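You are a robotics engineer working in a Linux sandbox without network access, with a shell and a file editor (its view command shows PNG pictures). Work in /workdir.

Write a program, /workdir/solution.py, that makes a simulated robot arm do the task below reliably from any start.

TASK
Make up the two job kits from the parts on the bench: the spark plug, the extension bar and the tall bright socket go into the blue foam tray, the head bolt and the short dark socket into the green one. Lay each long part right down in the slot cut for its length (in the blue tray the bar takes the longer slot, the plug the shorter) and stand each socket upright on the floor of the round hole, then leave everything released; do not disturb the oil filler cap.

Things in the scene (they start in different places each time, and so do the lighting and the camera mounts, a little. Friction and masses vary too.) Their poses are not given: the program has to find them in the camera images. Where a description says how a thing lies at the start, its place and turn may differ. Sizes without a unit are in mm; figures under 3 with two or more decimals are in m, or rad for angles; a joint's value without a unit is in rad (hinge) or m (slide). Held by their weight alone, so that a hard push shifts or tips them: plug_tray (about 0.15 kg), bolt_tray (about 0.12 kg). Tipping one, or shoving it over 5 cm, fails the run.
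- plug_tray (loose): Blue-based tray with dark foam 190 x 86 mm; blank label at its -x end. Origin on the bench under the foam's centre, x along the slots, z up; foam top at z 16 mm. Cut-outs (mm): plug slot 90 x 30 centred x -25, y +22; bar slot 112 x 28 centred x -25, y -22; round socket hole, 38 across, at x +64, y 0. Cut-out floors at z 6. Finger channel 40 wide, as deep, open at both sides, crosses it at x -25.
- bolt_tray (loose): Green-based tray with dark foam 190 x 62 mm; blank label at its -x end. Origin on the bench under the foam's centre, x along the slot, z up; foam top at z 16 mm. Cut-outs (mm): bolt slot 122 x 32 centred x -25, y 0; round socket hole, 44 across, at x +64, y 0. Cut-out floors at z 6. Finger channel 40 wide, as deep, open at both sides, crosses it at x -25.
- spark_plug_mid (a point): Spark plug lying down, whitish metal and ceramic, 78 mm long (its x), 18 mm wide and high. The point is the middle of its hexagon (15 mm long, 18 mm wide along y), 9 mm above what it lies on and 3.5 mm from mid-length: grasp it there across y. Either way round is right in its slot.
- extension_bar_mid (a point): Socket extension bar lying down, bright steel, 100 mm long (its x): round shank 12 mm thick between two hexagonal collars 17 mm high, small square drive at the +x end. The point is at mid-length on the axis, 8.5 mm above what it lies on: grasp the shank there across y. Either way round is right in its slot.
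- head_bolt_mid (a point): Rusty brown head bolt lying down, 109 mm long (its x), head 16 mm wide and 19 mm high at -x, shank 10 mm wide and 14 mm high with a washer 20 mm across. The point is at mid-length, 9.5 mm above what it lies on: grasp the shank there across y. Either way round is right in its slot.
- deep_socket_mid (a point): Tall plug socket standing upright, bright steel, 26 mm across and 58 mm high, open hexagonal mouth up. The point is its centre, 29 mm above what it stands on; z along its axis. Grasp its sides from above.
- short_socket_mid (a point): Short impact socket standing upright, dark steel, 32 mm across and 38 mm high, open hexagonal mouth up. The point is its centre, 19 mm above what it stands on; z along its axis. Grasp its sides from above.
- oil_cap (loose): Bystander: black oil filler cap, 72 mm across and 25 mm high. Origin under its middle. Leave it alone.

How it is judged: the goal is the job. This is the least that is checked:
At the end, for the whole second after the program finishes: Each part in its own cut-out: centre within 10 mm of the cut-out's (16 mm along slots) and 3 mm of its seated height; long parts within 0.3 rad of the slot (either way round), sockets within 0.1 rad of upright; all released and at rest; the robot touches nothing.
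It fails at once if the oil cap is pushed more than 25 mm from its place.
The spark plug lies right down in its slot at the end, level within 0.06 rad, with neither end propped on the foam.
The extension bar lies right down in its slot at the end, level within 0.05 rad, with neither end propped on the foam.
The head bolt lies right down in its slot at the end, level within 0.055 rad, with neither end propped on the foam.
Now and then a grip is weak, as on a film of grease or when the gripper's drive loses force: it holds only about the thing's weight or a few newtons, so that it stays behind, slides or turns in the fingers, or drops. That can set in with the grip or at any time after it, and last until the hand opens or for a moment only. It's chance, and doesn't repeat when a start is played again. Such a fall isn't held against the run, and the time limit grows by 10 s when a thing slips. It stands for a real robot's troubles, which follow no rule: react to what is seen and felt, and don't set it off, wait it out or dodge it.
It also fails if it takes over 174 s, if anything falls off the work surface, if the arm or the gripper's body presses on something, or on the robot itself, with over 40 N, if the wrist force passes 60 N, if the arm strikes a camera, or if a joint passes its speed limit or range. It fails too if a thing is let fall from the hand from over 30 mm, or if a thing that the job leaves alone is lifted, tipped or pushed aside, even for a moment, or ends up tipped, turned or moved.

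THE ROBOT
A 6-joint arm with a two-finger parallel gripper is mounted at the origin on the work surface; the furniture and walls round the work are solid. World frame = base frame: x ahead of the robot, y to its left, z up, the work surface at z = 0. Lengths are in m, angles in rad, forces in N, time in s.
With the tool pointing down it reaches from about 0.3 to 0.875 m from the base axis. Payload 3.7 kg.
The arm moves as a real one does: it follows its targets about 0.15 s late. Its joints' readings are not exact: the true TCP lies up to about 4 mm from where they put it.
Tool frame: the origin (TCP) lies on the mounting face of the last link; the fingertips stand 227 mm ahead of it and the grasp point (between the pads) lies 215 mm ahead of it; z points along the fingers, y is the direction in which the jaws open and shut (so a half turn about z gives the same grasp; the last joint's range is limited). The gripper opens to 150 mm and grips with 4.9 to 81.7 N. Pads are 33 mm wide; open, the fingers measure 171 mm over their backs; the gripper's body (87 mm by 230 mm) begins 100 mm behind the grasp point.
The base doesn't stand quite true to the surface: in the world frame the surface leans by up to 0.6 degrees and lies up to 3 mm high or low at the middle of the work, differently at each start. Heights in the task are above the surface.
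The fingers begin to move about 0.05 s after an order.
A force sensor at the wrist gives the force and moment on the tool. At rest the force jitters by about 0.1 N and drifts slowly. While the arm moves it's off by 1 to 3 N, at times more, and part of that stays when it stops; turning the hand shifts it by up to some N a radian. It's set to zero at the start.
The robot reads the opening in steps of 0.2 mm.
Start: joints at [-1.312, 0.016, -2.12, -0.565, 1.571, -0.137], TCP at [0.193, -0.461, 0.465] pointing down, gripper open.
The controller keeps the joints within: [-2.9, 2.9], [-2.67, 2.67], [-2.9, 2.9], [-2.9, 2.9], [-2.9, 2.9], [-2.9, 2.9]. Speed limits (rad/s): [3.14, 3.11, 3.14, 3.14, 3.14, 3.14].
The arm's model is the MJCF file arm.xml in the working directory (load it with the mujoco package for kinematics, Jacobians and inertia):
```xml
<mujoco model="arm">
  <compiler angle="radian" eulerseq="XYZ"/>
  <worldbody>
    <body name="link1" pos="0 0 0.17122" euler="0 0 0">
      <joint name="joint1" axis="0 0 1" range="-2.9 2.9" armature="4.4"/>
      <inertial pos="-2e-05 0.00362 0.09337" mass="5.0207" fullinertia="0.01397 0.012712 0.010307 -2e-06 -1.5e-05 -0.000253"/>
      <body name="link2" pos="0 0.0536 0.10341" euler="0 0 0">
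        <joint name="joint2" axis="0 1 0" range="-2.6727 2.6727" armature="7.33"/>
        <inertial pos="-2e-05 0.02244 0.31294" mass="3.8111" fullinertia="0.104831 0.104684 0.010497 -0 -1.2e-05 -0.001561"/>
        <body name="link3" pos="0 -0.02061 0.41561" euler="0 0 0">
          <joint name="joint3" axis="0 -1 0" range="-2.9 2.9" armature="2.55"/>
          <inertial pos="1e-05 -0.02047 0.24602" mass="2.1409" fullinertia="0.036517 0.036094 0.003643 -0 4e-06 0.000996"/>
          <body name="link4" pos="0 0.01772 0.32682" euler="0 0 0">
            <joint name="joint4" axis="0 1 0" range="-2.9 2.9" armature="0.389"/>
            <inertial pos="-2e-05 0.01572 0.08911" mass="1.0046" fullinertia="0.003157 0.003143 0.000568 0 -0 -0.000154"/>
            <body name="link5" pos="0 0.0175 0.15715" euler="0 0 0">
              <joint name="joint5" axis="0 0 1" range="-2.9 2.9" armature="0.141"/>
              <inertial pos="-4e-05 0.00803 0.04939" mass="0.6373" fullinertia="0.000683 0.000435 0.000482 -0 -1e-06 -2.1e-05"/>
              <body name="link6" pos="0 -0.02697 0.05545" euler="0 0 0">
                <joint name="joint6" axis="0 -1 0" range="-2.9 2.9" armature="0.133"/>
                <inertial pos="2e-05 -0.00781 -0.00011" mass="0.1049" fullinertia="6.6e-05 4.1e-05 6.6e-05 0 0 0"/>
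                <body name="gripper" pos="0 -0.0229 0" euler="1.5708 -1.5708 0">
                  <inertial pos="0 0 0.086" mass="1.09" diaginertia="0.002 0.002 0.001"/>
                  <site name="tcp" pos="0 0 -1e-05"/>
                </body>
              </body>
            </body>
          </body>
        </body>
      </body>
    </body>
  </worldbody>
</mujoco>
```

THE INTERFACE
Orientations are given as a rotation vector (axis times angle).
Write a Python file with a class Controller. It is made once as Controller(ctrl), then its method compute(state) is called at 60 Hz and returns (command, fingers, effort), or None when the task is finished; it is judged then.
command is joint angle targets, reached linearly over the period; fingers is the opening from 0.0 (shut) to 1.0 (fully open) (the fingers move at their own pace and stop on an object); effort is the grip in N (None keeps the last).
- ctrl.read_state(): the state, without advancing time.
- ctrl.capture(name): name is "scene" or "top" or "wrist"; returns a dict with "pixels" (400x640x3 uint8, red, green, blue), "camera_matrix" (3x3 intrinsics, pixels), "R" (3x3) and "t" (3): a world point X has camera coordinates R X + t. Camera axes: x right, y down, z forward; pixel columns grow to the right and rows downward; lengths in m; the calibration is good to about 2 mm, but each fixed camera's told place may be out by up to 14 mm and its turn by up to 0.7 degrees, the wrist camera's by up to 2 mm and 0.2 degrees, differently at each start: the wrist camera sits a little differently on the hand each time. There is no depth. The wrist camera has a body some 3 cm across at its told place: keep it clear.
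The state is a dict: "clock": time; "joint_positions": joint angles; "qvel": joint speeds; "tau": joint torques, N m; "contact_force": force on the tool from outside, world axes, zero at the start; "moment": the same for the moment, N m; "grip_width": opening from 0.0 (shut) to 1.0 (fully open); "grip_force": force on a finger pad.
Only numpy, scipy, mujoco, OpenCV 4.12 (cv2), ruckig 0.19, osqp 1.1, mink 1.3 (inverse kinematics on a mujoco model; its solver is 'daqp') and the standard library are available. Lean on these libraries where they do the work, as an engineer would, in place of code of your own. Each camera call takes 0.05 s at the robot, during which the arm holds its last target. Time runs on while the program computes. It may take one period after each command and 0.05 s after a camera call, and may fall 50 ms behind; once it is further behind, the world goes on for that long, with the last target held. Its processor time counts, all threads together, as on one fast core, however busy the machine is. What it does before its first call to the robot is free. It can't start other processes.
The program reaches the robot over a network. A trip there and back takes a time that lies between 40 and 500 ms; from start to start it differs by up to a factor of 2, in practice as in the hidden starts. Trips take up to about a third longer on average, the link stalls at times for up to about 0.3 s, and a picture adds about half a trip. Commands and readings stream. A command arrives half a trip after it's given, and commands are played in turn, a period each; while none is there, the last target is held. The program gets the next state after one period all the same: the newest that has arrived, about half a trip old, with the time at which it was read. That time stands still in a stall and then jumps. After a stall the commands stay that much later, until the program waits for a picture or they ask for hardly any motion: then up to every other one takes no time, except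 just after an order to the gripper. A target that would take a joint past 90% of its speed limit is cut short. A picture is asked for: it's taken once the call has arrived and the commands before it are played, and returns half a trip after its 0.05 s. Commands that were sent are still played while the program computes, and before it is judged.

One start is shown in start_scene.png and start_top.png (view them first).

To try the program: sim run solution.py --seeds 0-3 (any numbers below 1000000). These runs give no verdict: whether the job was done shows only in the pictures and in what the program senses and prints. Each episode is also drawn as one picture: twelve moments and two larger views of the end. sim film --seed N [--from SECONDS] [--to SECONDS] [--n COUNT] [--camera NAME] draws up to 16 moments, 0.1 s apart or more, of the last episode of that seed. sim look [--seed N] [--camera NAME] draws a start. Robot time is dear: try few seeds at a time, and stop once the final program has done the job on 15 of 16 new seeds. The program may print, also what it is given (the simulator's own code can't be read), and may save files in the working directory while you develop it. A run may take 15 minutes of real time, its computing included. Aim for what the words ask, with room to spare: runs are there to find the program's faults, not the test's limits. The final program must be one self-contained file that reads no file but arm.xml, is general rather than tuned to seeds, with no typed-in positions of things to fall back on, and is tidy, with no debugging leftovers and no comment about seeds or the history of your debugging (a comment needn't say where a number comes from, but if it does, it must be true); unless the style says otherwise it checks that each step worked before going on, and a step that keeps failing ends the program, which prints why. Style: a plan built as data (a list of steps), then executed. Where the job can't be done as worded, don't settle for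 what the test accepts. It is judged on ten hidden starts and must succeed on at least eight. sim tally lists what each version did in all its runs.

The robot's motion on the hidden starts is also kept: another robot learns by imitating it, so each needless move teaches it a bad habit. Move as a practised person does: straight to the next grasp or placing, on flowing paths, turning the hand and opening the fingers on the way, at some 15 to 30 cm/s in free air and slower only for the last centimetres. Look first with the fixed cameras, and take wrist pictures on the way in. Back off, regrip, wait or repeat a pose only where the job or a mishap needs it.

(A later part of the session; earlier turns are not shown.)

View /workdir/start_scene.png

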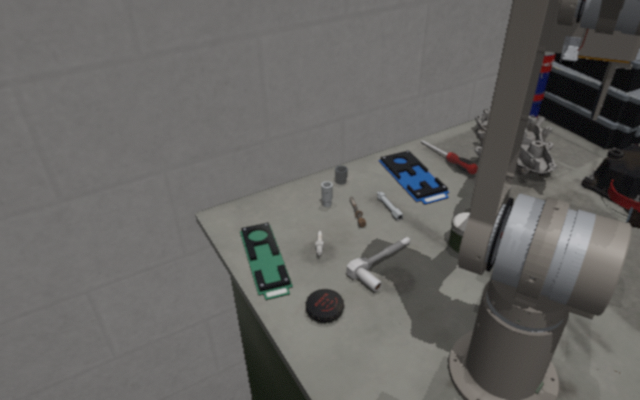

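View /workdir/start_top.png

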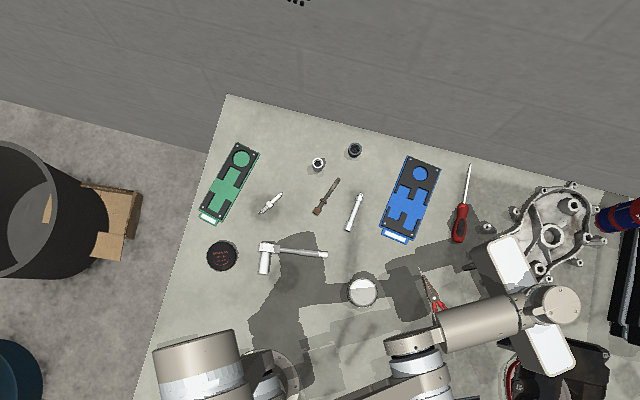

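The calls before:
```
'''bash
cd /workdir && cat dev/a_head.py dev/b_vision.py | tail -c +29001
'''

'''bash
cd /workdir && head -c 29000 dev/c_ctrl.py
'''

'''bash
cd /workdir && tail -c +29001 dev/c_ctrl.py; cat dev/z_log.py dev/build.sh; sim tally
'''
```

```text
15
        clear = np.where(too_big[labels] & (labels > 0), 0.6 * clear, clear)
    else:
        cues = [(1.0, redness / 0.06)]

    def shifted(image, offset):
        x, y = np.round(offset[:2] / step).astype(int)
        return np.roll(image, (-y, -x), axis=(0, 1))

    yaws = np.arange(-np.pi / 2, np.pi / 2, 0.08)
    scores = []
    for yaw in yaws:
        along, across = heading(yaw), 0.013 * heading(yaw + np.pi / 2)
        streak = clear * sum(weight * np.clip(cue - np.maximum(shifted(cue, across), shifted(cue, -across)), 0, 1)
                             for weight, cue in cues)
        inside = sum(shifted(streak, share * part.half_length * along) for share in np.linspace(-0.85, 0.85, 9)) / 9
        wide = cv2.dilate(cv2.erode(streak, np.ones((3, 3), np.uint8)), np.ones((7, 7), np.uint8))
        beyond = sum(shifted(wide, side * (part.half_length + 0.01) * along) for side in (-1, 1))
        scores.append(inside - 0.35 * beyond)
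    return peaks(np.max(scores, axis=0), yaws[np.argmax(scores, axis=0)], centre, step, count)


def survey_parts(view, trays, parts):
    """Find the parts in the top picture: the best set of matches between the trays that do not overlap."""
    origins = np.array([tray.origin for tray in trays])
    reach = np.ptp(origins[:, :2], axis=0) / 2 + [0.15, 0.0]
    along = unit(origins[1] - origins[0])
    for tray in trays:
        view.hide(tray.to_world(box((-0.11, TRAY_HALF_LENGTH), (-tray.half_width, tray.half_width), (FLOOR,))))

    def remoteness(point, depth):
        offset = point - origins.mean(axis=0)
        span = np.linalg.norm(origins[1] - origins[0]) / 2 - 0.03
        return 2 * max(abs(offset @ np.cross(along, UP)) - depth, 0.0) + 6 * max(abs(offset @ along) - span, 0.0)

    def socket_options(part, guess):
        for match in seek_part(view, rim_edges, part, guess, UP, reach, [0.0], 0.0015, 3):
            yield match.score - remoteness(match.centre, 0.2), replace(part, centre=match.centre, axis=UP)

    def long_options(part, guess):
        turns = np.add.outer([0, np.pi], [-0.08, 0, 0.08]).ravel()
        for streak in seek_streak(view, part, guess, reach, 5):
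            axis = heading(streak.yaw)
            match, = seek_part(view, part_edges(part, axis), part, streak.centre, axis, 0.008, turns, 0.0015)
            score = streak.score + match.score - remoteness(match.centre, 0.06)
            yield score, replace(part, centre=match.centre, axis=turn(match.yaw) @ axis)

    options = [list((socket_options if part.is_socket else long_options)(part, origins.mean(axis=0) + UP * part.rest))
               for part in parts]
    for choice in sorted(itertools.product(*options), key=lambda choice: -sum(score for score, _ in choice)):
        if all(gap(a.discs(), b.discs()) > -0.004 for (_, a), (_, b) in itertools.combinations(choice, 2)):
            for part, (_, guess) in zip(parts, choice):
                part.centre, part.axis = guess.centre, guess.axis
            return options
    raise Failure("the five parts cannot be told apart in the top picture")
```

```text
# -------------------------------------------------------------------------------------------- motion
# A pose of the hand is (x, y, z, yaw, lean): the grasp point, the heading of the tool's x axis, and
# the angle by which the hand leans back from that heading.

def hand_rotation(pose):
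    return Rotation.from_euler("ZYX", [pose[3], -pose[4], np.pi]).as_matrix()


def hand_to_world(pose, points):
    return points @ hand_rotation(pose).T + pose[:3]


def world_to_hand(pose, points):
    return (points - pose[:3]) @ hand_rotation(pose)


def fingertip_drop(lean):
    """How far the fingers reach below the grasp point."""
    return FINGER_TIP * np.cos(lean) + PAD_HALF_WIDTH * abs(np.sin(lean))


def finger_boxes(opening):
    return [box((-PAD_HALF_WIDTH, PAD_HALF_WIDTH), side * (opening / 2 + np.array([0, FINGER_THICKNESS])),
                (BODY_START, FINGER_TIP)) for side in (-1, 1)]


def progress(distance, gentle_end=0.0):
    """Distance covered after each period of a smooth move; its last gentle_end metres are slow."""
    if distance < 1e-5:
        return np.array([distance])
    stages = [(distance, 0.0, FREE_SPEED)]
    if gentle_end:
        stages = [(distance, 0.0, NEAR_SPEED)]
        if distance > gentle_end + 0.006:
            stages.insert(0, (distance - gentle_end, 0.98 * NEAR_SPEED, FREE_SPEED))
    order, covered = ruckig.InputParameter(1), []
    order.max_acceleration, order.max_jerk = [ACCELERATION], [JERK]
    time = PERIOD
    for position, end_speed, top_speed in stages:
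        order.target_position, order.target_velocity, order.max_velocity = [position], [end_speed], [top_speed]
        trajectory = ruckig.Trajectory(1)
        ruckig.Ruckig(1).calculate(order, trajectory)
        while time < trajectory.duration:
            covered.append(trajectory.at_time(time)[0][0])
            time += PERIOD
        time -= trajectory.duration
        order.current_position, order.current_velocity = [position], [end_speed]
    return np.array([*covered, distance])


def crossing_poses(start, end, bow, shares):
    """Poses at shares of the way from start to end, at the start's height, swinging out by bow in the middle."""
    return start + np.outer(shares, (end - start) * [1, 1, 0, 1, 1]) + np.outer(np.sin(np.pi * shares), np.r_[bow, 0, 0])


def arc(start, end, bow, floor, gentle_end):
    """Poses of one flowing move that rises, crosses over and sinks to the end.

    floor holds the least heights at evenly spaced points of the crossing. The three parts of the move
    overlap as far as it allows."""
    summit = max(floor.max(), start[2], end[2])
    change = abs(end - start)
    length = max(np.linalg.norm([*change[:2], *(2.5 * bow)]), 0.2 * change[3], 0.36 * change[4], 1e-6)
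    rise, cross, sink = progress(summit - start[2]), progress(length), progress(summit - end[2], gentle_end)
    needed = np.interp(cross / length, np.linspace(0, 1, len(floor)), floor) - 1e-6
    ticks = np.flatnonzero((cross > MM) & (cross < length - MM))
    cross_from = np.max(np.searchsorted(rise, needed[ticks] - start[2]) - ticks, initial=0)

    def earliest(sink):
        allowed = np.searchsorted(sink, summit - needed[ticks])
        return np.max((cross_from + ticks - allowed)[allowed < len(sink)], initial=max(len(rise) - 6, 0))

    # Where there is time to spare, the sinking is spread over the crossing.
    crossed = cross_from + len(cross)
    while not gentle_end and earliest(sink) + len(sink) < crossed - 3 and len(sink) > 1:
        sink = np.interp(np.linspace(0, 1, len(sink) + 2), np.linspace(0, 1, len(sink)), sink)
    sink_from = earliest(sink)
    count = max(len(rise), crossed, sink_from + len(sink))

    def played(covered, first):
        return np.r_[np.zeros(first), covered, np.full(count - first - len(covered), covered[-1])]

    poses = crossing_poses(start, end, bow, played(cross, cross_from) / length)
    poses[:, 2] += played(rise, 0) - played(sink, sink_from)
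    return poses


class Arm:
    """Kinematics, the commands being streamed, and what the arm feels."""

    def __init__(self):
        self.model = mujoco.MjModel.from_xml_path("arm.xml")
        self.data = mujoco.MjData(self.model)
        self.configuration = mink.Configuration(self.model)
        self.task = mink.FrameTask("tcp", "site", position_cost=1.0, orientation_cost=1.0)
        self.state = self.joints = self.pose = self.stopped_at = None
        self.opening = FULL_OPENING
        self.free_force = np.zeros(3)  # what the wrist's sensor reads, of late, with nothing touched

    def start(self, state):
        self.state, self.joints = state, np.array(state["joint_positions"])
        self.configuration.update(self.joints)
        point, rotation = self.measured()
        self.pose, self.stopped_at = np.r_[point, np.arctan2(rotation[1, 0], rotation[0, 0]), 0.0], point

    def measured(self):
        """The grasp point and the tool's rotation, by the joints' readings."""
        self.data.qpos[:] = self.state["joint_positions"]
        mujoco.mj_kinematics(self.model, self.data)
        rotation = self.data.site("tcp").xmat.reshape(3, 3).copy()
        return self.data.site("tcp").xpos + GRASP_POINT * rotation[:, 2], rotation

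    @property
    def width(self):
        return self.state["grip_width"] * FULL_OPENING

    @property
    def force(self):
        return np.array(self.state["contact_force"])

    def command(self, pose):
        rotation = hand_rotation(pose)
        self.task.set_target(mink.SE3.from_rotation_and_translation(
            mink.SO3.from_matrix(rotation), pose[:3] - GRASP_POINT * rotation[:, 2]))
        for _ in range(2):
            velocity = mink.solve_ik(self.configuration, [self.task], 1.0, "daqp", damping=1e-6)
            self.configuration.integrate_inplace(velocity, 1.0)
        self.pose, self.joints = pose, self.configuration.q.copy()

    def follow(self, poses, lost, touch=COLLISION_FORCE, openings=()):
        """Play a path; openings gives the fingers' orders by the index of the pose.

        Returns None at its end, "lost" once lost() is true, and "touch" on feeling the force touch from below
        or a collision from anywhere."""
        pressing = np.linalg.norm(self.force - self.free_force) + 5.0
        for index, pose in enumerate(poses):
            self.command(pose)
            if index in openings:
                self.opening = openings[index]
            yield
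            felt = self.force - self.free_force
            self.free_force = self.free_force + np.clip(0.03 * felt, -0.1, 0.1)
            touching = felt[2] > max(touch, pressing) or np.linalg.norm(felt) > max(COLLISION_FORCE, pressing)
            if touching or lost():
                self.stopped_at, _ = self.measured()
                sinking = poses[-1, 2] < self.stopped_at[2] - 0.002 and touch < COLLISION_FORCE
                yield from self.back_off(poses[:index + 1]) if touching or sinking else self.brake(poses[index:])
                return "lost" if lost() else "touch"
        return None

    def back_off(self, played):
        """Take the command, which runs ahead of the arm, back to where the hand is."""
        back = played[np.linalg.norm(played[:, :3] - self.stopped_at, axis=1).argmin()]
        for pose in np.linspace(played[-1], back, 4)[1:]:
            self.command(pose)
            yield

    def brake(self, ahead):
        for index in np.cumsum(np.linspace(1, 0, 16)):
            self.command(np.array([np.interp(index, np.arange(len(ahead)), column) for column in ahead.T]))
            yield

    def wait(self, done, seconds):
        """Hold still until done() or for so many seconds; returns done()."""
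        for _ in range(round(seconds / PERIOD)):
            if done():
                break
            yield
        return done()


# ------------------------------------------------------------------------------------------- the job

@dataclass
class Step:
    action: str
    part: Part = None


def fetch(part):
    return [Step(action, part) for action in ("approach", "grasp", "carry", "set_down", "release")]


@dataclass
class Grasp:
    pose: np.ndarray
    width: float            # of the part between the pads
    purpose: str            # "seat" the part, or only "right" it or "shift" it on to a free spot
    cost: float
    opening: float = 0.0


class Controller:
    def __init__(self, ctrl):
        self.robot, self.arm = ctrl, Arm()
        self.trays, self.parts = make_things()
        self.held = None            # the part in the hand
        self.in_hand = None         # its centre and its axis in tool axes
        self.sunk = 0.0             # how far it seems to have slid down between the pads
        self.picked_from = None     # the point of the bench that the held part was taken from
        self.wall_normal = self.wall_distance = None
        self.depth = None           # from the wall, of the part of the bench in which the job is done
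        self.registered = False     # whether the top camera's offset from the wrist camera is known
        self.arm.start(ctrl.read_state())
        self.picture = ctrl.capture("wrist")
        point, rotation = self.arm.measured()
        self.correction = calibrate_wrist(self.picture, point, rotation, self.arm.width)
        self.mount = {"R": self.picture["R"] @ rotation, "t": self.picture["R"] @ point + self.picture["t"]}
        self.hand_points = np.vstack([
            box((-BODY_HALF_DEPTH, BODY_HALF_DEPTH), (-BODY_HALF_LENGTH, BODY_HALF_LENGTH), (BODY_START, -GRASP_POINT)),
            -self.mount["R"].T @ self.mount["t"] + box(*[(-CAMERA_RADIUS, CAMERA_RADIUS)] * 3)])
        self.plan = [Step("survey")]
        self.execution = self.execute()

    def compute(self, state):
        self.arm.state = state
        try:
            next(self.execution)
        except StopIteration:
            return None
        except Failure as failure:
            print(f"Stopped: {failure}.")
            return None
        return self.arm.joints, self.arm.opening / FULL_OPENING, GRIP_FORCE

    def execute(self):
        while self.plan:
            step = self.plan.pop(0)
            try:
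                yield from getattr(self, step.action)(step.part) or ()
            except Mishap as mishap:
                print(f"At {self.arm.state['clock']:.1f} s, {step.action} of the {step.part.name}: {mishap}.")
                self.retry(step.part, ("let_go", "find"), mishap)
        print("Both kits are made up.")

    def retry(self, part, actions, reason):
        """Put these actions and a new try at the part at the head of the plan."""
        part.seated = False
        part.retries += 1
        if part.retries > RETRIES_PER_PART:
            raise Failure(f"the {part.name} is still not seated after {part.retries} tries; at last, {reason}")
        others = [step for step in self.plan if step.part is not part]
        self.plan = [*(Step(action, part) for action in actions), *fetch(part), *others]

    # ---- what is where

    def bench(self, point):
        """Height of the bench under a point: a nearly level plane through the heights measured at the trays."""
        middle = np.mean([tray.origin[:2] for tray in self.trays], axis=0)
        rows, heights = list(np.diag([1 / 0.005, 1 / 0.007, 1 / 0.007])), [0.0] * 3
        for x, y, z, error in itertools.chain(*(tray.heights for tray in self.trays)):
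            rows.append(np.r_[1, [x, y] - middle] / error)
            heights.append(z / error)
        return np.r_[1, point[:2] - middle] @ np.linalg.lstsq(np.array(rows), heights, rcond=None)[0]

    def relief(self, points, without=None):
        """Height above the bench of the trays and the parts at world points."""
        height = np.maximum(*(tray.height_at(points) for tray in self.trays))
        for part in self.parts:
            if part is not self.held and (without is None or part.name != without.name):
                discs = part.discs()
                inside = np.linalg.norm(points[:, None, :2] - discs[:, :2], axis=2) < discs[:, 2]
                height = np.maximum(height, (inside * (discs[:, 3] - self.bench(part.centre))).max(axis=1))
        return height

    def settle(self, part, centre, axis):
        """Centre and axis of a part that rests at this place and heading on whatever is under it."""
        level = self.bench(centre)
        if part.is_socket and axis[2] > 0.7:
            return np.r_[centre[:2], level + self.relief(centre[None], part)[0] + part.rest], UP
        flat = unit(axis * [1, 1, 0])
        along = np.linspace(-1, 1, 21) * (part.half_length - 0.003)
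        ground = self.relief(centre + np.outer(along, flat), part)
        slopes = np.array(sorted(np.linspace(-0.3, 0.3, 31), key=abs))
        heights = (ground - np.outer(slopes, along)).max(axis=1)
        return np.r_[centre[:2], level + heights.min() + part.lying_height], unit(flat + slopes[heights.argmin()] * UP)

    def between_trays(self, point):
        """How far a point is along the way from one tray to the other: from 0 to 1 between them."""
        first, second = (tray.origin for tray in self.trays)
        return (point - first)[:2] @ (second - first)[:2] / np.sum((second - first)[:2] ** 2)

    def is_in_workspace(self, point):
        """Whether a point is near where the parts are carried, and not among the other things on the bench."""
        return -0.2 < self.between_trays(point) < 1.2 and 0 < self.wall_distance - point @ self.wall_normal < self.depth

    def wall_room(self, pose):
        """How much more than WALL_CLEARANCE the hand's body and the camera keep from the wall."""
        margin = WALL_CLEARANCE if self.registered else WALL_CLEARANCE + 0.03
        return self.wall_distance - (hand_to_world(pose, self.hand_points) @ self.wall_normal).max() - margin

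    def can_reach(self, pose):
        """Whether the hand's body keeps clear of the wall and of standing sockets, and the arm of the clutter."""
        fingers = hand_rotation(pose)[:, 2]
        joint6 = pose[:3] - JOINT6_BACK * fingers
        joint4_height = joint6[2] - JOINT4_BACK * np.sin(np.arctan2(fingers[:2] @ unit(joint6[:2]), -fingers[2]))
        if self.wall_room(pose) < 0 or joint4_height < WRIST_HEIGHT:
            return False
        if abs(pose[4]) > 0.6 and not -0.1 < self.between_trays(joint6) < 1.1:
            return False
        tops = [world_to_hand(pose, part.centre + part.half_length * UP)
                for part in self.parts if part.stands and part is not self.held]
        return not any(abs(x) < BODY_HALF_DEPTH + 0.025 and abs(y) < BODY_HALF_LENGTH + 0.025 and z < BODY_START + 0.025
                       for x, y, z in tops)

    def least_lean(self, point, yaw, wanted=0.0):
        """The lean nearest the wanted one, away from the wall, that the hand can take; None if there is none."""
        away = np.sign(heading(yaw) @ self.wall_normal)
        leans = wanted + away * np.arange(0, MOST_LEAN, 0.05)
        return next((lean for lean in leans if self.can_reach(np.r_[point, yaw, lean])), None)

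    @property
    def wall_yaw(self):
        return np.arctan2(self.wall_normal[1], self.wall_normal[0])

    def hand_yaws(self, point, yaw):
        """The headings yaw and yaw + pi, as far as the last joint can give them at this point."""
        radial = np.arctan2(point[1], point[0])
        return [radial + offset for offset in wrap(yaw + np.array([0, np.pi]) - radial) if abs(offset) < 2.6]

    def held_pose(self, pose):
        centre, axis = self.in_hand
        return hand_to_world(pose, centre), hand_rotation(pose) @ axis

    def held_points(self):
        return np.vstack(self.held.sections(*self.in_hand)) if self.held else np.empty((0, 3))

    # ---- looking

    def hide_hand(self, view, to_view, opening, with_load):
        view.clear[HIDDEN_FROM_ROW:] = 0
        for points in finger_boxes(opening) + ([self.held_points()] if with_load and self.held else []):
            view.hide(to_view(points))

    def look(self):
        """Take a wrist picture and refit the trays in it. Returns the view and the trays that fitted."""
        self.picture = self.robot.capture("wrist")
        return self.wrist_view(with_load=False), self.measure_trays()

    def picture_pose(self):
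        """The hand's pose at the instant of the last wrist picture."""
        rotation = self.picture["R"].T @ self.mount["R"]
        point = self.picture["R"].T @ (self.mount["t"] - self.picture["t"])
        return np.r_[point, np.arctan2(rotation[1, 0], rotation[0, 0]), np.arcsin(rotation[2, 0])]

    def wrist_view(self, with_load):
        """The last wrist picture with the hand masked out, and what it holds too if with_load."""
        view, pose = View(self.picture, self.correction), self.picture_pose()
        self.hide_hand(view, lambda points: hand_to_world(pose, points), self.arm.opening or self.arm.width, with_load)
        return view

    def measure_trays(self):
        view = self.wrist_view(with_load=True)
        for part in self.parts:
            if part.seated:
                view.hide(np.vstack(part.sections(part.centre, part.axis)))
        return [tray for tray in self.trays if self.measure_tray(view, tray)]

    def measure_tray(self, view, tray):
        if view.sees(tray.to_world(tray.cut_edges()[0] + FLOOR * UP)).sum() < 40:
            return False
        match = seek_tray(view, tray, tray.origin, 0.018 if self.registered else 0.04,
                          tray.yaw + np.linspace(-0.06, 0.06, 5), 0.0015)
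        origin, yaw, agreeing, error = fit_tray(view, tray, match.centre, match.yaw)
        if match.score < 0.35 or agreeing < 35:
            return False
        # The fit is sure of the line of sight to what it saw, and less so of the distance along it.
        tray.heights.append((*origin, np.hypot(error, 0.0007)))
        edges = tray.cut_edges()[0] @ turn(yaw).T + origin
        seen = edges[view.sees(edges)].mean(axis=0)
        origin = origin + view.onto_level(seen, self.bench(seen)) - seen
        self.register(origin - tray.origin)
        tray.origin, tray.yaw = origin, yaw
        return True

    def measure_part(self, view, part, least_score):
        """Refit a loose part near where it is thought to be; False if it does not show there."""
        # Until a part is disturbed it rests on the bench, however its rough place may overlap with a neighbour's.
        centre = part.centre if part.disturbed else np.r_[part.centre[:2], self.bench(part.centre) + part.rest]
        reach = 0.025 if self.registered else 0.04
        score, centre, axis = max((refine_part(view, part, centre, axis, reach, 0.2)
                                   for axis in ([UP] if part.stands else [part.axis, -part.axis])),
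                                  key=lambda found: found[0])
        if score > least_score:
            self.register(centre - part.centre)
            part.centre, part.axis = centre, axis
        return score > least_score

    def register(self, shift):
        """Move all that the top camera saw by the first shift that the wrist camera measures."""
        if not self.registered:
            self.registered = True
            shift = shift * [1, 1, 0]
            self.wall_distance += shift @ self.wall_normal
            for tray in self.trays:
                tray.origin = tray.origin + shift
            for part in self.parts:
                part.centre = part.centre + shift

    def viewpoint(self, target, points, opening, share):
        """The pose on the way to the target from which that share of the points is in sight."""
        view = View({**self.picture, **self.mount}, self.correction)
        self.hide_hand(view, lambda hand: hand, opening, True)
        height = target[2] + 0.045

        def cost(pose):
            detour = np.linalg.norm(pose[:2] - self.arm.pose[:2]) + 1.15 * np.linalg.norm(pose[:2] - target[:2])
            unseen = max(share - view.sees(world_to_hand(pose, points)).mean(), 0)
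            return detour + 0.4 * unseen + 10 * max(-self.wall_room(pose), 0)

        pose = min((np.r_[(target[:3] + radius * way)[:2], height, target[3:]]
                    for radius in (0.025, 0.05, 0.075) for way in ring(16)), key=cost)
        pose[2] = max(height, self.passing_heights(np.linspace(pose, target, 7)).max() + PASS_CLEARANCE)
        return pose

    # ---- moving

    def passing_heights(self, poses):
        """For each pose, the height of the grasp point at which the fingers and their load just clear all below."""
        span = max(self.arm.width, self.arm.opening) / 2 + FINGER_THICKNESS
        shape = np.vstack([box((-PAD_HALF_WIDTH, PAD_HALF_WIDTH), np.linspace(-span, span, 5), (FINGER_TIP,)),
                           self.held_points()[::6]])
        discs = np.vstack([part.discs() for part in self.parts if part is not self.held])
        lowest_top = self.bench(poses[-1]) + FOAM_TOP + FLOOR
        heights = []
        for pose in poses:
            points = hand_to_world(pose, shape)
            distances = np.linalg.norm(points[:, None, :2] - discs[:, :2], axis=2).min(axis=0)
            top = np.max(discs[distances < discs[:, 2] + 0.018, 3], initial=lowest_top)
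            heights.append(top + pose[2] - points[:, 2].min())
        return np.array(heights)

    def path(self, end, gentle_end=0.0):
        """A move from the present pose that keeps off the wall and passes well over everything, closer only at its ends."""
        start = self.arm.pose
        length = np.linalg.norm((end - start)[:2]) + 0.05 * abs(end - start)[3:].sum()
        inner = np.linspace(0.1, 0.9, 9)
        room = np.array([self.wall_room(pose) for pose in crossing_poses(start, end, np.zeros(3), inner)])
        wanted = min(self.wall_room(start), self.wall_room(end), 0.0) - 0.002
        bow = -self.wall_normal * max(np.max((wanted - room) / np.sin(np.pi * inner)), 0.0)
        shares = np.linspace(0, 1, int(length / 0.012) + 4)
        clearance = np.minimum(0.005 + 0.4 * length * np.minimum(shares, 1 - shares), PASS_CLEARANCE)
        return arc(start, end, bow, self.passing_heights(crossing_poses(start, end, bow, shares)) + clearance, gentle_end)

    def travel(self, end, opening=None):
        """Move through free air; the fingers take the opening once they are clear."""
        poses = self.path(end)
        clear = min(self.passing_heights(poses[:1])[0], poses[:, 2].max() - MM)
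        clear_from = min(np.argmax(poses[:, 2] >= clear) + 10, len(poses) - 1)
        outcome = yield from self.arm.follow(poses, self.has_lost_load, openings={clear_from: opening} if opening else {})
        if outcome:
            raise Mishap("it slipped from the fingers" if outcome == "lost" else "the hand ran into something")

    def descend(self, end):
        """Swing in over the end pose and sink to it, slowly at last. Returns what cut that short, if anything.

        How far a load has slid down is hard to see, so the hand sinks by that much more unless it feels the floor."""
        doubt = max(self.sunk, 0.0) if self.held else 0.0
        end = end - np.r_[doubt * UP, 0, 0]
        poses = np.vstack([self.path(end, SLOW_ZONE + 1.3 * doubt), np.tile(end, (6, 1))])
        return (yield from self.arm.follow(poses, self.has_lost_load, TOUCH_FORCE))

    def has_lost_load(self):
        return self.held is not None and self.arm.width < EMPTY_WIDTH

    # ---- choosing poses

    def grasp_options(self, part):
        """Ways to take the part, before the fingers are fitted in; their heights are those of the fingertips."""
        def option(point, yaw, lean, width, purpose, cost):
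            failures = sum(np.linalg.norm((pose[:2] - point[:2])) < 0.01 and abs(wrap(pose[3] - yaw, np.pi)) < 0.3
                           for pose in part.failed_grasps)
            cost += abs(yaw - self.arm.pose[3]) + 12 * failures
            return Grasp(np.r_[point[:2], tips, yaw, lean], width, purpose, cost)

        if part.stands:
            # The socket is set down at the lean at which it is taken, and the fingers must stay above the foam.
            tips = part.centre[2] - part.rest + max(0.75 * part.half_length, 0.016)
            hole = part.tray.to_world([*part.seat, FLOOR + part.rest]) + 0.015 * self.wall_normal
            at_hole = self.least_lean(hole, self.wall_yaw) or 0.0
            for yaw in self.wall_yaw + np.linspace(-1.2, 1.2, 13):
                if (lean := self.least_lean(part.centre, yaw, at_hole)) is not None:
                    yield option(part.centre, yaw, lean, part.width, "seat", 3 * lean + 0.5 * abs(yaw - part.tray.yaw))
            return
        tips = part.centre[2] - part.lying_height + TIP_CLEARANCE
        along = np.arctan2(part.axis[1], part.axis[0])
        for yaw in self.hand_yaws(part.centre, along):
            forwards = np.sign(heading(yaw) @ part.axis)
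            slope = forwards * np.arcsin(part.axis[2])
            if part.is_socket and self.can_reach(np.r_[part.centre, yaw, -forwards * np.pi / 4]):
                # Taken aslant from the side of its mouth, a fallen socket can be turned upright.
                yield option(part.centre + 0.004 * part.axis, yaw, -forwards * np.pi / 4, part.width, "right", 0.0)
            for slide in (0.0, 0.003, -0.003, 0.006, -0.006, 0.015, -0.015, 0.03, -0.03):
                point = part.centre + (part.grip_shift + slide) * part.axis
                lean = self.least_lean(point, yaw, slope)
                if lean is not None and abs(slide) < part.half_length - 0.01:
                    seats = not part.is_socket and abs(lean - slope) < 0.12 and abs(part.grip_shift + slide) < 0.0065
                    width = part.width_near(part.grip_shift + slide)
                    cost = 100 * (abs(slide) + abs(width - part.width)) + (0 if seats else 10)
                    yield option(point, yaw, lean, width, "seat" if seats else "shift", cost)
        for yaw in self.hand_yaws(part.centre, along + np.pi / 2):
            for slide in (0.0, 0.009, -0.009):
                point = part.centre + slide * heading(yaw)
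                if (lean := self.least_lean(point, yaw)) is not None:
                    yield option(point, yaw, lean, 2 * part.half_length, "shift", 13 + 100 * abs(slide))

    def fit_fingers(self, part, grasp):
        """Set the opening, the sideways place and the height of a grasp so that each finger finds room."""
        *_, tips, yaw, lean = grasp.pose
        steps = np.arange(0, 0.0225, 0.0005)
        lengthwise = np.linspace(-1, 1, 6) * (PAD_HALF_WIDTH + 0.001 + 0.015 * abs(lean)) - 0.008 * lean
        ground = []
        for side in (-1, 1):
            points = box(lengthwise, side * (grasp.width / 2 + steps), (0,)) @ turn(yaw).T + grasp.pose[:3]
            heights = self.bench(part.centre) + self.relief(points, part)
            heights[points @ self.wall_normal > self.wall_distance] = 1.0
            ground.append(heights.reshape(-1, len(steps)).max(axis=0))
        fits = []
        for raised in np.arange(0, 0.021, 0.001):
            spare = np.array([np.min(steps[heights > tips + raised - 0.0015], initial=0.025)
                              for heights in ground]) - FINGER_THICKNESS
            if spare.min() > 0.001:
                # A finger that has little room stays nearer the part, which gives way, than its neighbour.
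                play = np.minimum(np.maximum(0.35 * spare, spare - 0.003), 0.009)
                shallow = max(tips + raised + 0.003 - part.centre[2] - part.half_length * part.stands / 2, 0)
                fits.append((150 * raised + 2500 * shallow + np.sum(0.003 / play), raised, *play))
        cost, raised, right, left = min(fits, default=(100.0, 0.02, 0.003, 0.003))
        pose = grasp.pose + np.r_[heading(yaw + np.pi / 2) * (left - right) / 2 + (raised + fingertip_drop(lean)) * UP, 0, 0]
        return replace(grasp, pose=pose, cost=grasp.cost + cost, opening=grasp.width + left + right)

    def plan_grasp(self, part):
        best = None
        for option in sorted(self.grasp_options(part), key=lambda option: option.cost):
            if best is None or option.cost + 0.6 < best.cost:
                best = min(filter(None, (best, self.fit_fingers(part, option))), key=lambda grasp: grasp.cost)
        return best

    def choose_grasp(self, part):
        if (grasp := self.plan_grasp(part)) is None:
            raise Failure(f"the hand cannot get at the {part.name}")
        return grasp

    def resting_lean(self):
        """The lean at which the held part stands upright if it can, and else lies level."""
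        x, y, z = self.in_hand[1]
        upright, level = np.arctan2(x, -z), wrap(np.arctan2(z, x), np.pi)
        if abs(y) > 0.7:
            return 0.0
        return upright if self.held.is_socket and abs(upright) < 0.9 else np.clip(level, -0.8, 0.8)

    def resting_pose(self, place, yaw):
        """The pose that sets the held part down just above a point of the ground."""
```

```text
       part, pose = self.held, np.r_[0, 0, 0, yaw, self.resting_lean()]
        centre, axis = self.held_pose(pose)
        # The bench is better known by now than it was when the part was taken from it.
        hang = self.bench(self.picked_from) - self.picked_from[2]
        pose[:3] = place - centre + UP * ((part.rest if axis[2] > 0.7 else part.lying_height) + 0.0007 - hang)
        pose[2] = max(pose[2], place[2] + fingertip_drop(pose[4]) + 0.0015)
        return pose

    def seating_pose(self, part):
        """The pose that seats the held part, with the fingers in the tray's channel for a long one."""
        tray, now = part.tray, self.arm.pose
        seat = tray.to_world([*part.seat, 0.0])
        seat[2] = self.bench(seat) + FLOOR
        yaws = np.r_[now[3], self.wall_yaw + np.linspace(-0.8, 0.8, 17)] if part.is_socket else self.hand_yaws(seat, tray.yaw)
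        pose = min((self.resting_pose(seat, yaw) for yaw in yaws),
                   key=lambda pose: abs(pose[3] - now[3]) + 1000 * max(-self.wall_room(pose), 0))
        if not part.is_socket:
            # The part has more play in its slot than the fingers have in the channel.
            pose[:2] += 0.62 * (seat - pose[:3])[:2]
        return pose

    def free_pose(self):
        """The pose that sets the held part down on a roomy spot between the trays, from where it can be seated
        or, if it is a socket that has to be laid down, turned upright."""
        part, (first, second) = self.held, (tray.origin for tray in self.trays)
        around = np.vstack([ring(16) * radius for radius in np.arange(0.01, 0.101, 0.01)])
        # The hand can only lean far to the side, and a fallen socket has to lie along the wall for that.
        end_to_end = abs(self.in_hand[1][1]) > 0.7
        lies = part.is_socket and abs(self.resting_lean()) < 0.3 and self.held_pose(self.arm.pose)[1][2] < 0.7
        sideways = abs(self.resting_lean()) > MOST_LEAN or lies != end_to_end
        options = []
        for share, depth in itertools.product(np.linspace(0.2, 0.8, 13), (0.15, 0.18, 0.21, 0.24)):
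            spot = first + share * (second - first)
            spot += (self.wall_distance - depth - spot @ self.wall_normal) * self.wall_normal
            spot[2] = self.bench(spot)
            room = np.min(np.linalg.norm(around[self.relief(spot + around) > 0], axis=1), initial=0.11)
            for yaw in self.hand_yaws(spot, self.wall_yaw + np.pi / 2 * sideways):
                pose = self.resting_pose(spot, yaw)
                cost = (np.linalg.norm((pose - self.arm.pose)[:2]) + 0.05 * abs(yaw - self.arm.pose[3])
                        + 20 * max(part.half_length + 0.03 - room, 0))
                options.append((cost, pose))
        poses = [pose for _, pose in sorted(options, key=lambda option: option[0]) if self.can_reach(pose)]
        if not poses:
            raise Failure(f"there is no free spot for the {part.name}")
        for pose in poses[:25]:
            centre, axis = self.settle(part, *self.held_pose(pose))
            grasp = self.plan_grasp(replace(part, centre=centre, axis=axis))
            if grasp and grasp.purpose != "shift":
                return pose
        return poses[0]

    # ---- the steps

    def survey(self, _):
        """Find everything from above and plan the job: sockets first, as they stand in the way, by the shortest route."""
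        view = View(self.robot.capture("top"), unseen_worth=0.0)
        survey_trays(view, self.trays)
        self.wall_normal, self.wall_distance = survey_wall(view, self.trays)
        survey_parts(view, self.trays, self.parts)
        places = [*(part.centre for part in self.parts), *(tray.to_world([CHANNEL_X, 0, 0]) for tray in self.trays)]
        self.depth = self.wall_distance - min(np.array(places) @ self.wall_normal) + 0.07
        self.measure_trays()
        for tray in self.trays:
            tray.heights.clear()

        def route(order):
            stops = [self.arm.pose[:3], *(stop for part in order for stop in (part.centre, part.tray.origin))]
            return np.linalg.norm(np.diff(stops, axis=0), axis=1).sum()

        orders = (order for order in itertools.permutations(self.parts) if order[0].is_socket and order[1].is_socket)
        self.plan = [step for part in min(orders, key=route) for step in fetch(part)] + [Step("withdraw")]

    def approach(self, part):
        """Go most of the way to the part and measure it."""
        grasp = self.choose_grasp(part)
        margin = ring(8) * (part.radius + 0.008)
        points = np.vstack([part.centre + end * part.half_length * part.axis + margin for end in (-1, 0, 1)])
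        yield from self.travel(self.viewpoint(grasp.pose, points, grasp.opening, 1.0), grasp.opening)
        view, _ = self.look()
        for tray in self.trays:
            view.distrust_edges_of(tray)
        if not self.measure_part(view, part, GOOD_MATCH):
            raise Mishap("it is not where it was expected")
        for other in self.parts:
            if other is not part and not other.seated and gap(other.discs(), part.discs()) < 0.035:
                self.measure_part(view, other, GOOD_MATCH + 0.1)
        if part.disturbed:
            part.centre, part.axis = self.settle(part, part.centre, part.axis)

    def grasp(self, part):
        grasp = self.choose_grasp(part)
        self.arm.opening = grasp.opening
        if (yield from self.descend(grasp.pose)) and self.arm.pose[2] > grasp.pose[2] + 0.004:
            part.failed_grasps.append(grasp.pose)
            raise Mishap("the fingers met something on the way down")
        self.arm.opening = 0.0
        yield from self.arm.wait(lambda: self.arm.width < EMPTY_WIDTH
                                 or self.arm.state["grip_force"] > 0.3 and self.arm.width < grasp.width + 0.002, 0.8)
        if not 0.55 * grasp.width < self.arm.width < grasp.width + 0.012:
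            part.failed_grasps.append(grasp.pose)
            raise Mishap(f"the fingers closed to {self.arm.width / MM:.0f} mm")
        # Closing has centred the part between the pads and turned it square to them.
        axis = part.axis @ hand_rotation(self.arm.pose)
        self.held, self.sunk, part.disturbed = part, 0.0, True
        self.in_hand = (world_to_hand(self.arm.pose, part.centre) * [1, 0, 1],
                        unit(axis * ([0, 1, 0] if abs(axis[1]) > 0.7 else [1, 0, 1])))
        self.picked_from = np.r_[part.centre[:2], self.bench(part.centre)]
        if grasp.purpose != "seat":
            self.retry(part, ("put_aside",), "it could not be grasped in a way that seats it")

    def carry(self, part):
        """Go most of the way to the tray; measure the tray, and the part in the hand."""
        edges = part.tray.cut_edges()[0][::3]
        edges = part.tray.to_world(edges[abs(edges[:, 0] - part.seat[0]) < 0.07] + FLOOR * UP)
        yield from self.travel(self.viewpoint(self.seating_pose(part), edges, self.arm.width, 0.7))
        view, measured = self.look()
        if part.tray not in measured and not part.tray.heights:
            yield from self.travel(self.vantage(part.tray.origin, 0.13))
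            view, measured = self.look()
            if part.tray not in measured:
                raise Failure(f"the {part.tray.name} is not where the top camera saw it")
        self.measure_load(view)
        shifted = not part.is_socket and abs(self.in_hand[0][0]) > 0.007
        if shifted or abs(self.resting_lean()) > (MOST_LEAN if part.is_socket else 0.15):
            print(f"The {part.name} has moved in the fingers.")
            self.retry(part, ("put_aside",), "it moved in the fingers")

    def measure_load(self, view):
        """See whether the held part has slid or turned between the pads."""
        part, pose, (centre, axis) = self.held, self.picture_pose(), self.in_hand
        down = -UP @ hand_rotation(pose)
        if part.is_socket:
            moves = [(slide * down, tilt) for slide in (0, 0.008, 0.016, 0.024) for tilt in (0, -0.25, 0.25)]
        else:
            moves = [(slide * axis, 0) for slide in (0, -0.004, 0.004, -0.008, 0.008, -0.013, 0.013)]
            moves += [(0 * axis, tilt) for tilt in (-0.45, 0.45, -0.8, 0.8, -1.2, 1.2)]
        holds = [(turned.apply(centre) + slide, turned.apply(axis))
                 for slide, tilt in moves for turned in [Rotation.from_euler("y", tilt)]]
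        scores = rate_poses(view, part, [(hand_to_world(pose, c), hand_rotation(pose) @ a) for c, a in holds])
        if max(scores) > max(scores[0] + 0.025, GOOD_MATCH):
            self.in_hand = holds[np.argmax(scores)]
            self.sunk = moves[np.argmax(scores)][0] @ down

    def set_down(self, part):
        if (yield from self.descend(self.seating_pose(part))) == "lost":
            raise Mishap("it slipped from the fingers")

    def open_hand(self):
        part, width = self.held, self.arm.width
        part.centre, part.axis = self.settle(part, *self.held_pose(self.arm.pose))
        self.held, self.arm.opening = None, width + 0.012
        if not (yield from self.arm.wait(lambda: self.arm.width > width + 0.003, 1.5)):
            raise Failure("the fingers do not open")

    def release(self, part):
        """Open the fingers and see that the part lies in its cut-out."""
        yield from self.open_hand()
        part.seated = True
        view, _ = self.look()
        score, part.centre, part.axis = refine_part(view, part, part.centre, part.axis, 0.01, 0.1)
        if score < GOOD_MATCH or not part.is_in_cut_out():
            raise Mishap("it is not seen to lie in its cut-out")

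    def withdraw(self, _):
        yield from self.arm.follow(self.path(self.arm.pose + np.r_[0.08 * UP, 0, 0]), self.has_lost_load)

    # ---- the steps after a mishap

    def put_aside(self, part):
        """Set the held part down on a free spot of the bench."""
        target = self.free_pose()
        above = np.r_[target[:2], self.passing_heights([target])[0] + 0.005, target[3:]]
        yield from self.travel(above)
        if (yield from self.descend(target)) == "lost":
            raise Mishap("it slipped from the fingers")
        yield from self.open_hand()

    def let_go(self, part):
        """Empty the hand: what is still held is set down first."""
        if self.has_lost_load():
            part.centre, self.held = self.arm.stopped_at, None
        elif self.held:
            yield from self.put_aside(part)
        self.arm.opening = max(self.arm.opening, self.arm.width + 0.004)

    def vantage(self, point, height):
        """A pose from which a point and its surroundings are in sight ahead of the fingers."""
        yaw = self.wall_yaw
        place = point * [1, 1, 0] - 0.06 * heading(yaw) + height * UP
        place -= max(place @ self.wall_normal + 0.115 - self.wall_distance, 0) * self.wall_normal
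        return np.r_[place, yaw, 0.0]

    def find(self, part):
        """Look for a lost part: round where it was last known, then over the whole bench between the trays."""
        middle, lost_at = np.mean([tray.origin for tray in self.trays], axis=0), part.discs()
        for place, height, reach in ((part.centre, 0.14, 0.14), (middle, 0.25, np.array([0.22, 0.34]))):
            yield from self.travel(self.vantage(place, height))
            view, _ = self.look()
            if self.search(view, part, place, reach):
                break
        else:
            raise Failure(f"the {part.name} is nowhere to be seen")
        for other in self.parts:
            if other is not part and min(gap(other.discs(), discs) for discs in (lost_at, part.discs())) < 0.06:
                self.check_neighbour(other)
        part.centre, part.axis = self.settle(part, part.centre, part.axis)
        if part.is_in_cut_out():
            part.seated = True
            self.plan = [step for step in self.plan if step.part is not part]

    def check_neighbour(self, part):
        """Follow a part that a falling one may have knocked, if the last picture shows its place."""
        view = self.wrist_view(with_load=False)
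        if not view.sees(part.centre + np.outer([-1, 0, 1], part.axis) * part.half_length).all():
            return
        score, _, _ = refine_part(view, part, part.centre, part.axis, 0.003 if part.seated else 0.008, 0.1)
        if score < GOOD_MATCH + 0.1 and self.search(view, part, part.centre, 0.07):
            if part.seated and not part.is_in_cut_out():
                print(f"The {part.name} was knocked out of its cut-out.")
                self.retry(part, (), "it was knocked out of its cut-out")

    def search(self, view, part, place, reach):
        """Take the best match of the part within reach of a place as its pose; False if there is none."""
        for tray in self.trays:
            view.distrust_edges_of(tray)
        for other in self.parts:
            if other is not part:
                for points in other.sections(other.centre, other.axis):
                    view.hide(points, trust=0.3)
        in_sight = view.pixels[:HIDDEN_FROM_ROW:4, ::4] + 12
        bench_redness = np.median(np.log(in_sight[..., 0] / in_sight[..., 2]))
        found = []
        for axis in [heading(0)] + [UP] * part.is_socket:
            stands = axis[2] > 0.7
            guess = np.r_[place[:2], self.bench(place) + FLOOR + (part.rest if stands else part.lying_height)]
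            yaws = [0.0] if stands else np.arange(-np.pi, np.pi, 0.08)
            for match in seek_part(view, part_edges(part, axis), part, guess, axis, reach, yaws, 0.002, 8):
                centre, turned = match.centre, turn(match.yaw) @ axis
                for _ in range(2):
                    level = self.settle(part, centre, turned)[0][2]
                    score, centre, turned = refine_part(
                        view, part, *self.settle(part, view.onto_level(centre, level), turned), 0.008, 0.1)
                colour = has_its_colour(view, part, centre, turned, bench_redness)
                found.append((score * (0.5 + 0.6 * colour) * self.is_in_workspace(centre), centre, turned))
        score, centre, axis = max(found, key=lambda each: each[0])
        if score > GOOD_MATCH:
            part.centre, part.axis = self.settle(part, centre, axis)
            part.disturbed = True
        return score > GOOD_MATCH


import pickle as _pk, time as _tm
np.set_printoptions(precision=2,suppress=True,linewidth=160)
_Base=Controller
DROPS=[]
#DROPS
class _Spy:
    def __init__(s,c,o): s.c=c; s.o=o
    def read_state(s): return s.c.read_state()
    def capture(s,n):
        p=s.c.capture(n); s.o.pics.append(dict(p,name=n,st=s.o.arm.state,step=s.o.cur,opening=s.o.arm.opening)); return p
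_rp=refine_part; _ft=fit_tray
def refine_part(view,part,centre,axis,*a):
    r=_rp(view,part,centre,axis,*a); _me.fits.append((len(_me.pics)-1,part.name,r,centre,axis)); return r
def fit_tray(view,tray,*a):
    r=_ft(view,tray,*a); _me.tfits.append((len(_me.pics)-1,tray.name,r)); return r
class Controller(_Base):
    def __init__(s,c):
        global _me; _me=s
        s.pics=[];s.log=[];s.fits=[];s.tfits=[];s.cur=('init',None);s.notes=[]
        for a in [n for n in ('survey','approach','grasp','carry','set_down','release','withdraw','let_go','find','inspect','put_aside') if hasattr(s,n)]:
            def w(p,a=a,f=getattr(s,a)):
                s.cur=(a,p.name if p else None); return f(p)
            setattr(s,a,w)
        super().__init__(_Spy(c,s))
    def note(s,*a):
        print('  %.1f'%s.arm.state['clock'],*s.cur,*[x*1000 if isinstance(x,np.ndarray) else round(float(x),4) for x in a])
    def compute(s,st):
        t=_tm.process_time()
        try: r=super().compute(st)
        except Exception:
            import traceback; print(traceback.format_exc()[-1500:]); r=None
        if r is not None and DROPS:
            if s.cur==DROPS[0][:2]:
                s.cnt=getattr(s,'cnt',0)+1
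                if s.cnt>DROPS[0][2]*60:
                    r=(r[0],(s.held.width+.008)/.15 if s.held else r[1],r[2])
                if s.cnt>DROPS[0][2]*60+DROPS[0][3]: DROPS.pop(0); s.cnt=0
        s.log.append((st,s.arm.pose.copy(),s.arm.opening,s.cur,_tm.process_time()-t))
        if not hasattr(s,'f'): s.f=f'data/r_{int(_tm.time()*1000)%10**9}.pkl'; print(s.f)
        if s.registered: s.minroom=min(getattr(s,'minroom',1),s.wall_room(s.arm.pose)) if len(s.log)%3==0 else getattr(s,'minroom',1)
        if r is None:
            f=s.f; print('least wall gap %.0f'%(1000*(s.minroom+WALL_CLEARANCE)))
            _pk.dump(dict(pics=s.pics,log=s.log,fits=s.fits,tfits=s.tfits,corr=s.correction,mount=s.mount,wall=(s.wall_normal,s.wall_distance),heights=[t.heights for t in s.trays]),open(f,'wb'))
        return r
cd /workdir; cat dev/a_head.py dev/b_vision.py dev/c_ctrl.py > solution.py; cat solution.py dev/z_log.py | sed "s/^#DROPS/DROPS=[$1]/" > dev/_run.py
version 1, dev/probe0.py: 1 runs, on seeds 0; peak wrist force 0 N, highest fall 0 mm, largest shift of a thing to be left alone 0 mm
version 2, dev/_p.py: 1 runs, on seeds 0; peak wrist force 1 N, highest fall 0 mm, largest shift of a thing to be left alone 0 mm
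version 3, dev/probe0.py: 7 runs, on seeds 1-7; peak wrist force 0 N, highest fall 0 mm, largest shift of a thing to be left alone 0 mm
version 4, dev/_run.py: 1 runs, on seeds 0; peak wrist force 2 N, highest fall 0 mm, largest shift of a thing to be left alone 0 mm
version 5, dev/_run.py: 4 runs, on seeds 11,20,23,32; peak wrist force 16 N, highest fall 0 mm, largest shift of a thing to be left alone 0 mm
version 6, dev/_run.py: 1 runs, on seeds 32; peak wrist force 2 N, highest fall 28 mm, largest shift of a thing to be left alone 0 mm
version 7, dev/_run.py: 1 runs, on seeds 32; peak wrist force 13 N, highest fall 35 mm, largest shift of a thing to be left alone 0 mm
version 8, dev/_run.py: 2 runs, on seeds 32,75; peak wrist force 6 N, highest fall 35 mm, largest shift of a thing to be left alone 0 mm
version 9, dev/_run.py: 2 runs, on seeds 32,75; peak wrist force 60 N, highest fall 35 mm, largest shift of a thing to be left alone 0 mm
version 10, dev/_run.py: 2 runs, on seeds 32,75; peak wrist force 6 N, highest fall 16 mm, largest shift of a thing to be left alone 0 mm
version 11, dev/_run.py: 8 runs, on seeds 100-107; peak wrist force 30 N, highest fall 0 mm, largest shift of a thing to be left alone 0 mm
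The program as it stands hasn't run.
```

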